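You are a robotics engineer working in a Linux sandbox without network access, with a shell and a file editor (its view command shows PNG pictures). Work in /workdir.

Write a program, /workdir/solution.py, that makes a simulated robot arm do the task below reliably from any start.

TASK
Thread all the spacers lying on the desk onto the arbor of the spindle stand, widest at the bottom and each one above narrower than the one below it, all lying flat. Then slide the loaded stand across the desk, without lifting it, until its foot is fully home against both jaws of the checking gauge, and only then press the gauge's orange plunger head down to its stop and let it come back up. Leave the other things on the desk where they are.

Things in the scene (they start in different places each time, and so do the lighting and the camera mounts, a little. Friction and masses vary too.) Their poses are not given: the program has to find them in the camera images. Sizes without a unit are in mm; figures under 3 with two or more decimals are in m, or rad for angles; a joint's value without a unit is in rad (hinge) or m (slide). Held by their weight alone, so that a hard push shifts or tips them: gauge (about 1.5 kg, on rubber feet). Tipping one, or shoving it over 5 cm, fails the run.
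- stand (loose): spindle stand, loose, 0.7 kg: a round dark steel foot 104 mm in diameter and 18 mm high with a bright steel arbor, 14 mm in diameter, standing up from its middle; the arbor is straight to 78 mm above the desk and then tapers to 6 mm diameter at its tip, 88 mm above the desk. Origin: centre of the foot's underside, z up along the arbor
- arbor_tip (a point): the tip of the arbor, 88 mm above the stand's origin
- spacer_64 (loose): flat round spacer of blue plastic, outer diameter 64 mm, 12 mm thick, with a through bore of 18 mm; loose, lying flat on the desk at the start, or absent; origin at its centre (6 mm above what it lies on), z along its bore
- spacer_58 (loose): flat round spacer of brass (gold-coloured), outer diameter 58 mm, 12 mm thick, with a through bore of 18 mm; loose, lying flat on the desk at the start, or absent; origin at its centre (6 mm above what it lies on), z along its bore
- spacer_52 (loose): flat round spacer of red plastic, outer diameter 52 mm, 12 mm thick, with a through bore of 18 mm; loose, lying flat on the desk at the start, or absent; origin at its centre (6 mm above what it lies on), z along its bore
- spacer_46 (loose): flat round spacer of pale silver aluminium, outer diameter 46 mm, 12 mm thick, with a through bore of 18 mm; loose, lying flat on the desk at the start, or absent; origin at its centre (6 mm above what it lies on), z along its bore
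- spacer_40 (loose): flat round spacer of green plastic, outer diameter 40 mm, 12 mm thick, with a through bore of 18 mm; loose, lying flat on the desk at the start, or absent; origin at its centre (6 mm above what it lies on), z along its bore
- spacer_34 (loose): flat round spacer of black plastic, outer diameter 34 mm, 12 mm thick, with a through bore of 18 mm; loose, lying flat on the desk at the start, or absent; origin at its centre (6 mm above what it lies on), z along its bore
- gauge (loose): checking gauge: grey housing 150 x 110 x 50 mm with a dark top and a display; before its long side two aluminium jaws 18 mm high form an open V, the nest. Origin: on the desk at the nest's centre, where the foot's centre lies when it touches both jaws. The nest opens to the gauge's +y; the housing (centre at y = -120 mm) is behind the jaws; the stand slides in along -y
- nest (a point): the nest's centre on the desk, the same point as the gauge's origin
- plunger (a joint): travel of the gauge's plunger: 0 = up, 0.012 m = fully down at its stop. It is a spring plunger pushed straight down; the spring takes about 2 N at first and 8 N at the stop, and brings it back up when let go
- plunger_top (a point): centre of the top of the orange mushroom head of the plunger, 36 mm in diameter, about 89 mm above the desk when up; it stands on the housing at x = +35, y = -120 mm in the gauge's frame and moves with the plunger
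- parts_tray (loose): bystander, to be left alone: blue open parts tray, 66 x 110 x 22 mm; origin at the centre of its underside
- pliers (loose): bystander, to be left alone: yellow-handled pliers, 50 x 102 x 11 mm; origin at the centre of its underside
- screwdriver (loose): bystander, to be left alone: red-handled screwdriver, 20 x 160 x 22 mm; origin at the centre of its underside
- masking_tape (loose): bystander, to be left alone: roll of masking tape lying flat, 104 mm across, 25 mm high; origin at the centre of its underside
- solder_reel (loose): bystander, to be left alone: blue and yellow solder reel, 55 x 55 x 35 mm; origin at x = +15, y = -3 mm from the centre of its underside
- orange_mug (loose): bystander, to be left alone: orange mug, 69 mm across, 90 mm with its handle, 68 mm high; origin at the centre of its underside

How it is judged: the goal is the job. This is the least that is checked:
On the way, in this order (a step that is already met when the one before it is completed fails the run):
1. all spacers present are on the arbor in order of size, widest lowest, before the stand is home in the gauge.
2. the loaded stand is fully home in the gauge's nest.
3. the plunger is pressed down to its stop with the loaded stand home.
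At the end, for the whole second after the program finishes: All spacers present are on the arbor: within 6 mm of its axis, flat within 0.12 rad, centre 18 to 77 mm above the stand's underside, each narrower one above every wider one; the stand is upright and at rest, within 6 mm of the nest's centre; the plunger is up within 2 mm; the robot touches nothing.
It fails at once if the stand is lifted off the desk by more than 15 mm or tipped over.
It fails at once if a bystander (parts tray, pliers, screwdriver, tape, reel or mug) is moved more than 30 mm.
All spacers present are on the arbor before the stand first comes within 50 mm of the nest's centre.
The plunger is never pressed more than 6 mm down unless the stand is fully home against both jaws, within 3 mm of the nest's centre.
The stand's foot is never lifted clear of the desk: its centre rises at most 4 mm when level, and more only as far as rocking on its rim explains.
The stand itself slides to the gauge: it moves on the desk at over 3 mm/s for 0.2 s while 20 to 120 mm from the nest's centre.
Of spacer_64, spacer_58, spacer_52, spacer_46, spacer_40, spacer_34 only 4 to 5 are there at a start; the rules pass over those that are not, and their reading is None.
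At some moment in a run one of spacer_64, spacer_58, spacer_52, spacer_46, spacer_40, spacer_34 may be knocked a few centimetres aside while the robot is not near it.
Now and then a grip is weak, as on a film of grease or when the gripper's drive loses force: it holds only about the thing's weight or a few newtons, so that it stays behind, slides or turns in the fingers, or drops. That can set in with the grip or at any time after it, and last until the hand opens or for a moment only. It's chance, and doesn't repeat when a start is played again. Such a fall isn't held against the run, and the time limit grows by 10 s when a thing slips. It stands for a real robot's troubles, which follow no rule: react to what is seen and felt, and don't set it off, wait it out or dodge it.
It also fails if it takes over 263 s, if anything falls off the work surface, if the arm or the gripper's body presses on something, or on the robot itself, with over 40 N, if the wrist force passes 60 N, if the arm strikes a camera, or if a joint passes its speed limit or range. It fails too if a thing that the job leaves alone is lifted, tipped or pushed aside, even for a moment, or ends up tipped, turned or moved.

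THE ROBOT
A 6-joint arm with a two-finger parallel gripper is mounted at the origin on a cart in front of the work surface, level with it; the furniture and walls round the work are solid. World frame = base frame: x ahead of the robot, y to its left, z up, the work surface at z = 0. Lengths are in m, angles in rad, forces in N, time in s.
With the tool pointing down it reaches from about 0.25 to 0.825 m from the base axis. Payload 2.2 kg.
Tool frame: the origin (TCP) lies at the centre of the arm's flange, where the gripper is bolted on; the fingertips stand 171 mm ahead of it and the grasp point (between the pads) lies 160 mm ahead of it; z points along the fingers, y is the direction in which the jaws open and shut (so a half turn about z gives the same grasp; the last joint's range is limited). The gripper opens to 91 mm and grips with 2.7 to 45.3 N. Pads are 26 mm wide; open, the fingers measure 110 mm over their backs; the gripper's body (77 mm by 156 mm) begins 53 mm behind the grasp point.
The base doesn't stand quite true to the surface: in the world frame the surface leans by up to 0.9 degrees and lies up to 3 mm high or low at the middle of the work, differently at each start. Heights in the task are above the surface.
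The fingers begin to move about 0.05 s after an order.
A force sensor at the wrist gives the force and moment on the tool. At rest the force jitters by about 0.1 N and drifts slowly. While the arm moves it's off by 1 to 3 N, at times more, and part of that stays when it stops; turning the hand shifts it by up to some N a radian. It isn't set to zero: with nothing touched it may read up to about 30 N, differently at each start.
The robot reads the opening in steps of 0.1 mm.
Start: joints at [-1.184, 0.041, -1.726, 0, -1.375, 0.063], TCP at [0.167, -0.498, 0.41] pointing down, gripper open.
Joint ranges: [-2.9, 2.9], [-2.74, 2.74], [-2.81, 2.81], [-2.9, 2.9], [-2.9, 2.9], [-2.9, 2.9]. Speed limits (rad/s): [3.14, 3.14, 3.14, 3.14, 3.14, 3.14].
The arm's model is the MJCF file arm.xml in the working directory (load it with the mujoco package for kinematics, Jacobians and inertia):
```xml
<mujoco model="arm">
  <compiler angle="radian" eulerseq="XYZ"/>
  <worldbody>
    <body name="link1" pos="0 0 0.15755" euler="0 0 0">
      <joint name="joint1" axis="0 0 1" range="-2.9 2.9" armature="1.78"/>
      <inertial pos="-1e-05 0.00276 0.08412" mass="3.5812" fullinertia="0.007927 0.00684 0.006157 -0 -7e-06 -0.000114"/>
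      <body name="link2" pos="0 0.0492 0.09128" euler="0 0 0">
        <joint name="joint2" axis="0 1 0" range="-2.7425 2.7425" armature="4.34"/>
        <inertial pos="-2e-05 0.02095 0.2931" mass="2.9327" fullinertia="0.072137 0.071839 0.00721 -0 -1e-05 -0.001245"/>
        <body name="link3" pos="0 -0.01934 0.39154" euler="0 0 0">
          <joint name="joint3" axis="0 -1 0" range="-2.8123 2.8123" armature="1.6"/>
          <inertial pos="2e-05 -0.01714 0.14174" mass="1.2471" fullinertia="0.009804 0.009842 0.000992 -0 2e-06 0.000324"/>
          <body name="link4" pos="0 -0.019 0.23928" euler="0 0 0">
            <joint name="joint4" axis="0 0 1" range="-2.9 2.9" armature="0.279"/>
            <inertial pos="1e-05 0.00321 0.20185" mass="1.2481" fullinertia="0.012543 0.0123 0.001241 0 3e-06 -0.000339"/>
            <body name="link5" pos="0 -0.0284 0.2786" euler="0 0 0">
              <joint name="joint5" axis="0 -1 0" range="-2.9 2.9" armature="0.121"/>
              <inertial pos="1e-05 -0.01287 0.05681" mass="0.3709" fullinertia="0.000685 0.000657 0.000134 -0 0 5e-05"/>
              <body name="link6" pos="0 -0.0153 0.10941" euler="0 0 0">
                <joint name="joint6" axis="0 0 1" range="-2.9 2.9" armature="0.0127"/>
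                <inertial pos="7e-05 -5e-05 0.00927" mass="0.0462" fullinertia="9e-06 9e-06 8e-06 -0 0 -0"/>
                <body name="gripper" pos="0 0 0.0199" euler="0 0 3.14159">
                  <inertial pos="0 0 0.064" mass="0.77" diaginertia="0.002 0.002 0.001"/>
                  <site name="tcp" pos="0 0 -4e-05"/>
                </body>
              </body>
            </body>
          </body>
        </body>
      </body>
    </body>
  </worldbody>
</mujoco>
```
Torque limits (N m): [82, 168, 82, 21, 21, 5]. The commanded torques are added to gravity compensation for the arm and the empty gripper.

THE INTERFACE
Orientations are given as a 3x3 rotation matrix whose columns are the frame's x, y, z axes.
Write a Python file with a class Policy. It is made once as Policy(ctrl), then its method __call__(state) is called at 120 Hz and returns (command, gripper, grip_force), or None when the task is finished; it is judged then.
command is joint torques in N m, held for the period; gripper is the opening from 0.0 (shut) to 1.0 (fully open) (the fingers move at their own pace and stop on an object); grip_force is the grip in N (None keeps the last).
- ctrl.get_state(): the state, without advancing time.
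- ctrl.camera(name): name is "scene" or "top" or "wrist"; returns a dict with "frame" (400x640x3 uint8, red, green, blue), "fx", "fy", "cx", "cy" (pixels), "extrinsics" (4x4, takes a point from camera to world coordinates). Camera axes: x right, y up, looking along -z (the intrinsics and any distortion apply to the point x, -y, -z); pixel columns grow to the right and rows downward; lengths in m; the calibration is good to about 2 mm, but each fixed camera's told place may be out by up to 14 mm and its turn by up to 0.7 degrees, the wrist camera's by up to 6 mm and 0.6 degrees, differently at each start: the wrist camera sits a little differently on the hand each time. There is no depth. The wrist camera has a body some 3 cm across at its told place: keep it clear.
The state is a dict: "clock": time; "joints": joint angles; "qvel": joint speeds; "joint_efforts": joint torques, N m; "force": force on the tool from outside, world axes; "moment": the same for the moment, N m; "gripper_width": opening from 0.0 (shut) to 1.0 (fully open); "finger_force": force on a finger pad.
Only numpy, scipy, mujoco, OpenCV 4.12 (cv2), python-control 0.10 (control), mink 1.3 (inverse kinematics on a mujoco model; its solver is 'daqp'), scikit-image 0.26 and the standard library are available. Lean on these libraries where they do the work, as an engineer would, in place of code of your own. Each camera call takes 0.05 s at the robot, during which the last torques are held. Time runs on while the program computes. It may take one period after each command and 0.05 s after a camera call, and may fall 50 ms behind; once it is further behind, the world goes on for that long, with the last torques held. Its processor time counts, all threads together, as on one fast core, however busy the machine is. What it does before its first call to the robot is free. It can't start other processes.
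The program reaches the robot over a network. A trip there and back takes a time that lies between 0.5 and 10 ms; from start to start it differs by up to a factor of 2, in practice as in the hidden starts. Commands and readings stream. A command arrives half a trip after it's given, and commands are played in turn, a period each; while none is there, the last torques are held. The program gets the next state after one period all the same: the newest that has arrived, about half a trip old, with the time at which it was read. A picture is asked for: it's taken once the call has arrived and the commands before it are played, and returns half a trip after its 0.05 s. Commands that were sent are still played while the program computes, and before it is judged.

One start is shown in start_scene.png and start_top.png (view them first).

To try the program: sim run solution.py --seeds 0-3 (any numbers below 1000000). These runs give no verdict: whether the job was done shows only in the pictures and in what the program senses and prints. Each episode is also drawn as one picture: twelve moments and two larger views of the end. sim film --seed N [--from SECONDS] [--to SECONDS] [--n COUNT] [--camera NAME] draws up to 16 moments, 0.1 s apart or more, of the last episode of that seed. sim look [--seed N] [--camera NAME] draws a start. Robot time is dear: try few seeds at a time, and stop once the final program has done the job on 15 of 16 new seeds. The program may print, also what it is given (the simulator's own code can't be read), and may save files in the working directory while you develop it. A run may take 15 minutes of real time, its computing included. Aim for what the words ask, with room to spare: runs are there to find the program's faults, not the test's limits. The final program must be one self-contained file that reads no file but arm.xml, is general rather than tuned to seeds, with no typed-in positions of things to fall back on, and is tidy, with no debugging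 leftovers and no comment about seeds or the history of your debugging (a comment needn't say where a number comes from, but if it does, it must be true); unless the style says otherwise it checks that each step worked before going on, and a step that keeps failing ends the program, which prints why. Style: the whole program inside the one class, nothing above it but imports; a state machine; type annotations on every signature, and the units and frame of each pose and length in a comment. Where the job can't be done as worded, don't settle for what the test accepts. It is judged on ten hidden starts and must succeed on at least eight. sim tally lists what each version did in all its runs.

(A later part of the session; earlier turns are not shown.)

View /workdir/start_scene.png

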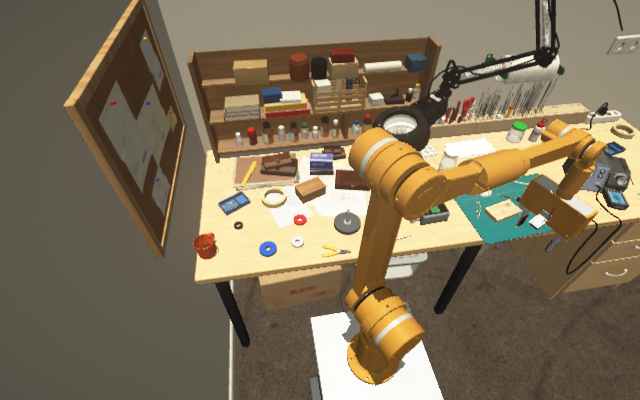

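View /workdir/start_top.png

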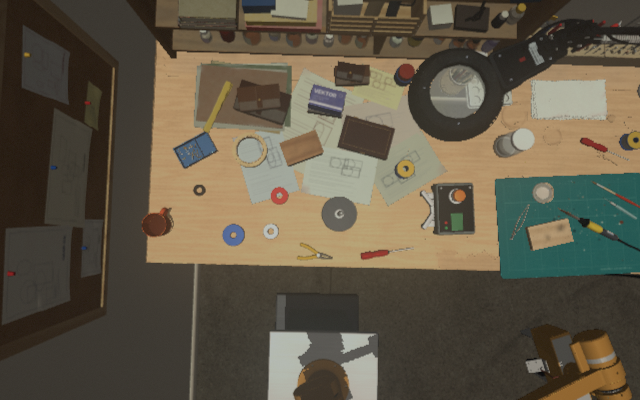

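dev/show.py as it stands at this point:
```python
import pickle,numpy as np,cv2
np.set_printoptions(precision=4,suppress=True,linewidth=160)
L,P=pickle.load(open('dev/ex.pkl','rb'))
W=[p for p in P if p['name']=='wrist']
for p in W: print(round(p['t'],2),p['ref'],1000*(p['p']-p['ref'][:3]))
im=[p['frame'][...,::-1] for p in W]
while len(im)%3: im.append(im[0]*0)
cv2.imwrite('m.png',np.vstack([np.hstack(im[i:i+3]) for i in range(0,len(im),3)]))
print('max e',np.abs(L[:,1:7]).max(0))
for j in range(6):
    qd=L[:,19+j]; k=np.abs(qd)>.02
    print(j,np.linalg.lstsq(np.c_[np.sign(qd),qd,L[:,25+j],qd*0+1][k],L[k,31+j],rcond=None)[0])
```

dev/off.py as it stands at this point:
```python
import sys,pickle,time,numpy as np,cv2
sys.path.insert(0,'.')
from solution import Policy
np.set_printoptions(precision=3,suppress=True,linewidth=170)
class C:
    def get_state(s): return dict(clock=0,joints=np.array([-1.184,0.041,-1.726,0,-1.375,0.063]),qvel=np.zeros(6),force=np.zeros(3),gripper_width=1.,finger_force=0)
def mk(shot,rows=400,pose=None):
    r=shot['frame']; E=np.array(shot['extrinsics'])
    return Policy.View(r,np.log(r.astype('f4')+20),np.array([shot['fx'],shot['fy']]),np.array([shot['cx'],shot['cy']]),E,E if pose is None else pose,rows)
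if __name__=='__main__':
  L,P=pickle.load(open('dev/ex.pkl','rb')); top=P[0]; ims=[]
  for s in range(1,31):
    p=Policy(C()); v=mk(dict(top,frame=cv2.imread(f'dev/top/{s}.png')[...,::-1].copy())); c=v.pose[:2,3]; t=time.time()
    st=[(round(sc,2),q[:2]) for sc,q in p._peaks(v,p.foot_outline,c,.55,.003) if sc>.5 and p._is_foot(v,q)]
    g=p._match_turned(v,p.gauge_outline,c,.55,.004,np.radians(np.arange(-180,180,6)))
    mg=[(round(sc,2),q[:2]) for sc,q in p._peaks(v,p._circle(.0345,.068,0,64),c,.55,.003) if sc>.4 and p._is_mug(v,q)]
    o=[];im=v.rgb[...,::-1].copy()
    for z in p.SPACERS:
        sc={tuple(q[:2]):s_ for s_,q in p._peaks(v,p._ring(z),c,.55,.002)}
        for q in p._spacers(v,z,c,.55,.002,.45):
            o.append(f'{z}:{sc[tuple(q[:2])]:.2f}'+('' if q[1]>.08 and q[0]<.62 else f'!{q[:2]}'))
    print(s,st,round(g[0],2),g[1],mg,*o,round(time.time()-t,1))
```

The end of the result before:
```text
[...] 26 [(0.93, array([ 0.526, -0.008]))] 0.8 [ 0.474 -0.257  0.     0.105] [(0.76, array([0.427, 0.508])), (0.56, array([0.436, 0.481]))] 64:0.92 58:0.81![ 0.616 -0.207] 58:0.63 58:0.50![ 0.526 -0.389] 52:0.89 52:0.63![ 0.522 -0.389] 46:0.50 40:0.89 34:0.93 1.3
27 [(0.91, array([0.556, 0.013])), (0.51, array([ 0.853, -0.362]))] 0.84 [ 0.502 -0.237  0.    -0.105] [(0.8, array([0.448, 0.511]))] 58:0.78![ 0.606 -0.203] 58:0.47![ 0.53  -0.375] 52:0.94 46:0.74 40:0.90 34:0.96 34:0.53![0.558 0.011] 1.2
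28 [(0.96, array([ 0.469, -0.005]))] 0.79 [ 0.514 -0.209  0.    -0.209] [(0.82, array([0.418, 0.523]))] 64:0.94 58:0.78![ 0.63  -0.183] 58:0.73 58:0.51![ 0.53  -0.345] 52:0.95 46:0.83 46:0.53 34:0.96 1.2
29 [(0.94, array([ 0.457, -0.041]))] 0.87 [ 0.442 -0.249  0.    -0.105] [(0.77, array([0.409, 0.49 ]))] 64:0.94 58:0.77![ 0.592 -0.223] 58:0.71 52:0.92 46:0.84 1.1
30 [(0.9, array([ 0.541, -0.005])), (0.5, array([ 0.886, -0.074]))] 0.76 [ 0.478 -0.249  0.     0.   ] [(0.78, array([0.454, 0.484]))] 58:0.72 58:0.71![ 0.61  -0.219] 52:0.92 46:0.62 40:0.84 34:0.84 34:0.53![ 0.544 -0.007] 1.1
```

```bash
cd /workdir; cat > dev/off2.py <<'E'
import sys; sys.path.insert(0,'dev')
from off import *
L,P=pickle.load(open('dev/ex.pkl','rb')); top=P[0]
def rep(p,v,c,h,st):
    o=[]
    for sc,q in p._peaks(v,p._ring(58),c,h,st):
        if sc>.55 and p._has_colour(v,58,q):
            f=p._colour(v,q,.018,.012); 
            o.append(('REEL' if q[1]<-.1 and q[0]>.57 else 'br' if q[1]>0 else 'pl',round(sc,2),*[round(float(p._colour(v,q,r,.012)[0]/f[0]),2) for r in(.002,.004,.007)]))
    return o
for s in range(1,31):
    p=Policy(C()); v=mk(dict(top,frame=cv2.imread(f'dev/top/{s}.png')[...,::-1].copy())); print(s,rep(p,v,v.pose[:2,3],.55,.002))
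for w in P[2:]:
    v=mk(w,248); print(rep(p,v,v.pose[:2,3],.28,.0015))
E
OMP_NUM_THREADS=1 python dev/off2.py
```

```text
1 [('REEL', 0.79, 0.47, 0.4, 0.64), ('br', 0.75, 1.05, 1.05, 0.96)]
2 [('REEL', 0.78, 0.81, 0.72, 0.69), ('br', 0.67, 0.87, 0.86, 0.83)]
3 [('REEL', 0.78, 0.79, 0.68, 0.66)]
4 [('REEL', 0.76, 0.75, 0.73, 0.72), ('pl', 0.57, 1.14, 1.14, 1.13)]
5 [('REEL', 0.7, 0.64, 0.63, 0.67), ('br', 0.67, 0.99, 0.99, 0.95)]
6 [('REEL', 0.71, 0.8, 0.77, 0.72), ('br', 0.67, 1.0, 0.99, 0.88)]
7 [('REEL', 0.73, 0.47, 0.39, 0.46), ('br', 0.67, 0.99, 0.95, 0.86)]
8 [('REEL', 0.79, 0.71, 0.58, 0.55), ('br', 0.72, 1.0, 1.0, 0.94)]
9 [('REEL', 0.78, 0.77, 0.72, 0.62), ('br', 0.7, 1.0, 0.96, 0.83), ('pl', 0.56, 1.24, 1.24, 1.24)]
10 [('REEL', 0.73, 0.67, 0.63, 0.63), ('br', 0.68, 0.84, 0.86, 0.84)]
11 [('REEL', 0.77, 0.46, 0.37, 0.52)]
12 [('REEL', 0.78, 0.71, 0.64, 0.61), ('br', 0.65, 0.99, 0.98, 0.95)]
13 [('REEL', 0.78, 0.57, 0.51, 0.54), ('br', 0.75, 0.84, 0.83, 0.76)]
14 [('REEL', 0.75, 0.69, 0.69, 0.62), ('br', 0.68, 0.98, 0.95, 0.85)]
15 [('REEL', 0.7, 0.64, 0.55, 0.57), ('br', 0.6, 1.0, 1.0, 0.97)]
16 [('REEL', 0.76, 0.64, 0.53, 0.5)]
17 [('REEL', 0.8, 0.45, 0.45, 0.52)]
18 [('REEL', 0.78, 0.65, 0.6, 0.65)]
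19 [('REEL', 0.78, 0.58, 0.55, 0.55), ('br', 0.63, 0.96, 0.95, 0.9)]
20 [('REEL', 0.77, 0.69, 0.68, 0.64), ('br', 0.72, 0.78, 0.63, 0.72)]
21 [('br', 0.76, 0.88, 0.88, 0.87), ('REEL', 0.75, 0.75, 0.59, 0.59)]
22 [('REEL', 0.76, 0.76, 0.68, 0.71), ('br', 0.63, 1.0, 1.0, 0.94)]
23 [('REEL', 0.77, 0.68, 0.59, 0.6), ('pl', 0.56, 1.15, 1.15, 1.13)]
24 [('br', 0.71, 1.01, 1.0, 0.96), ('REEL', 0.71, 0.67, 0.6, 0.59)]
25 [('REEL', 0.74, 0.78, 0.71, 0.65), ('br', 0.7, 0.71, 0.73, 0.78)]
26 [('REEL', 0.81, 0.66, 0.58, 0.62), ('br', 0.63, 0.99, 0.99, 0.88)]
27 [('REEL', 0.78, 0.74, 0.69, 0.65)]
28 [('REEL', 0.78, 0.72, 0.61, 0.63), ('br', 0.73, 1.08, 1.06, 0.86)]
29 [('REEL', 0.77, 0.71, 0.65, 0.65), ('br', 0.71, 0.97, 0.96, 0.92)]
30 [('br', 0.72, 1.02, 0.98, 0.87), ('REEL', 0.71, 0.81, 0.78, 0.76)]
[('REEL', 0.63, 0.24, 0.24, 0.24)]
[('REEL', 0.95, 0.04, 0.04, 0.05)]
[]
[]
[]
[]
[('br', 0.79, 0.8, 0.54, 0.56)]
[]
[('br', 0.89, 1.06, 1.05, 0.74)]
[('br', 0.88, 0.62, 0.57, 0.51)]
[('br', 0.89, 1.05, 1.04, 1.0)]
[]
[]
[('br', 0.7, 1.06, 1.05, 0.67)]
```

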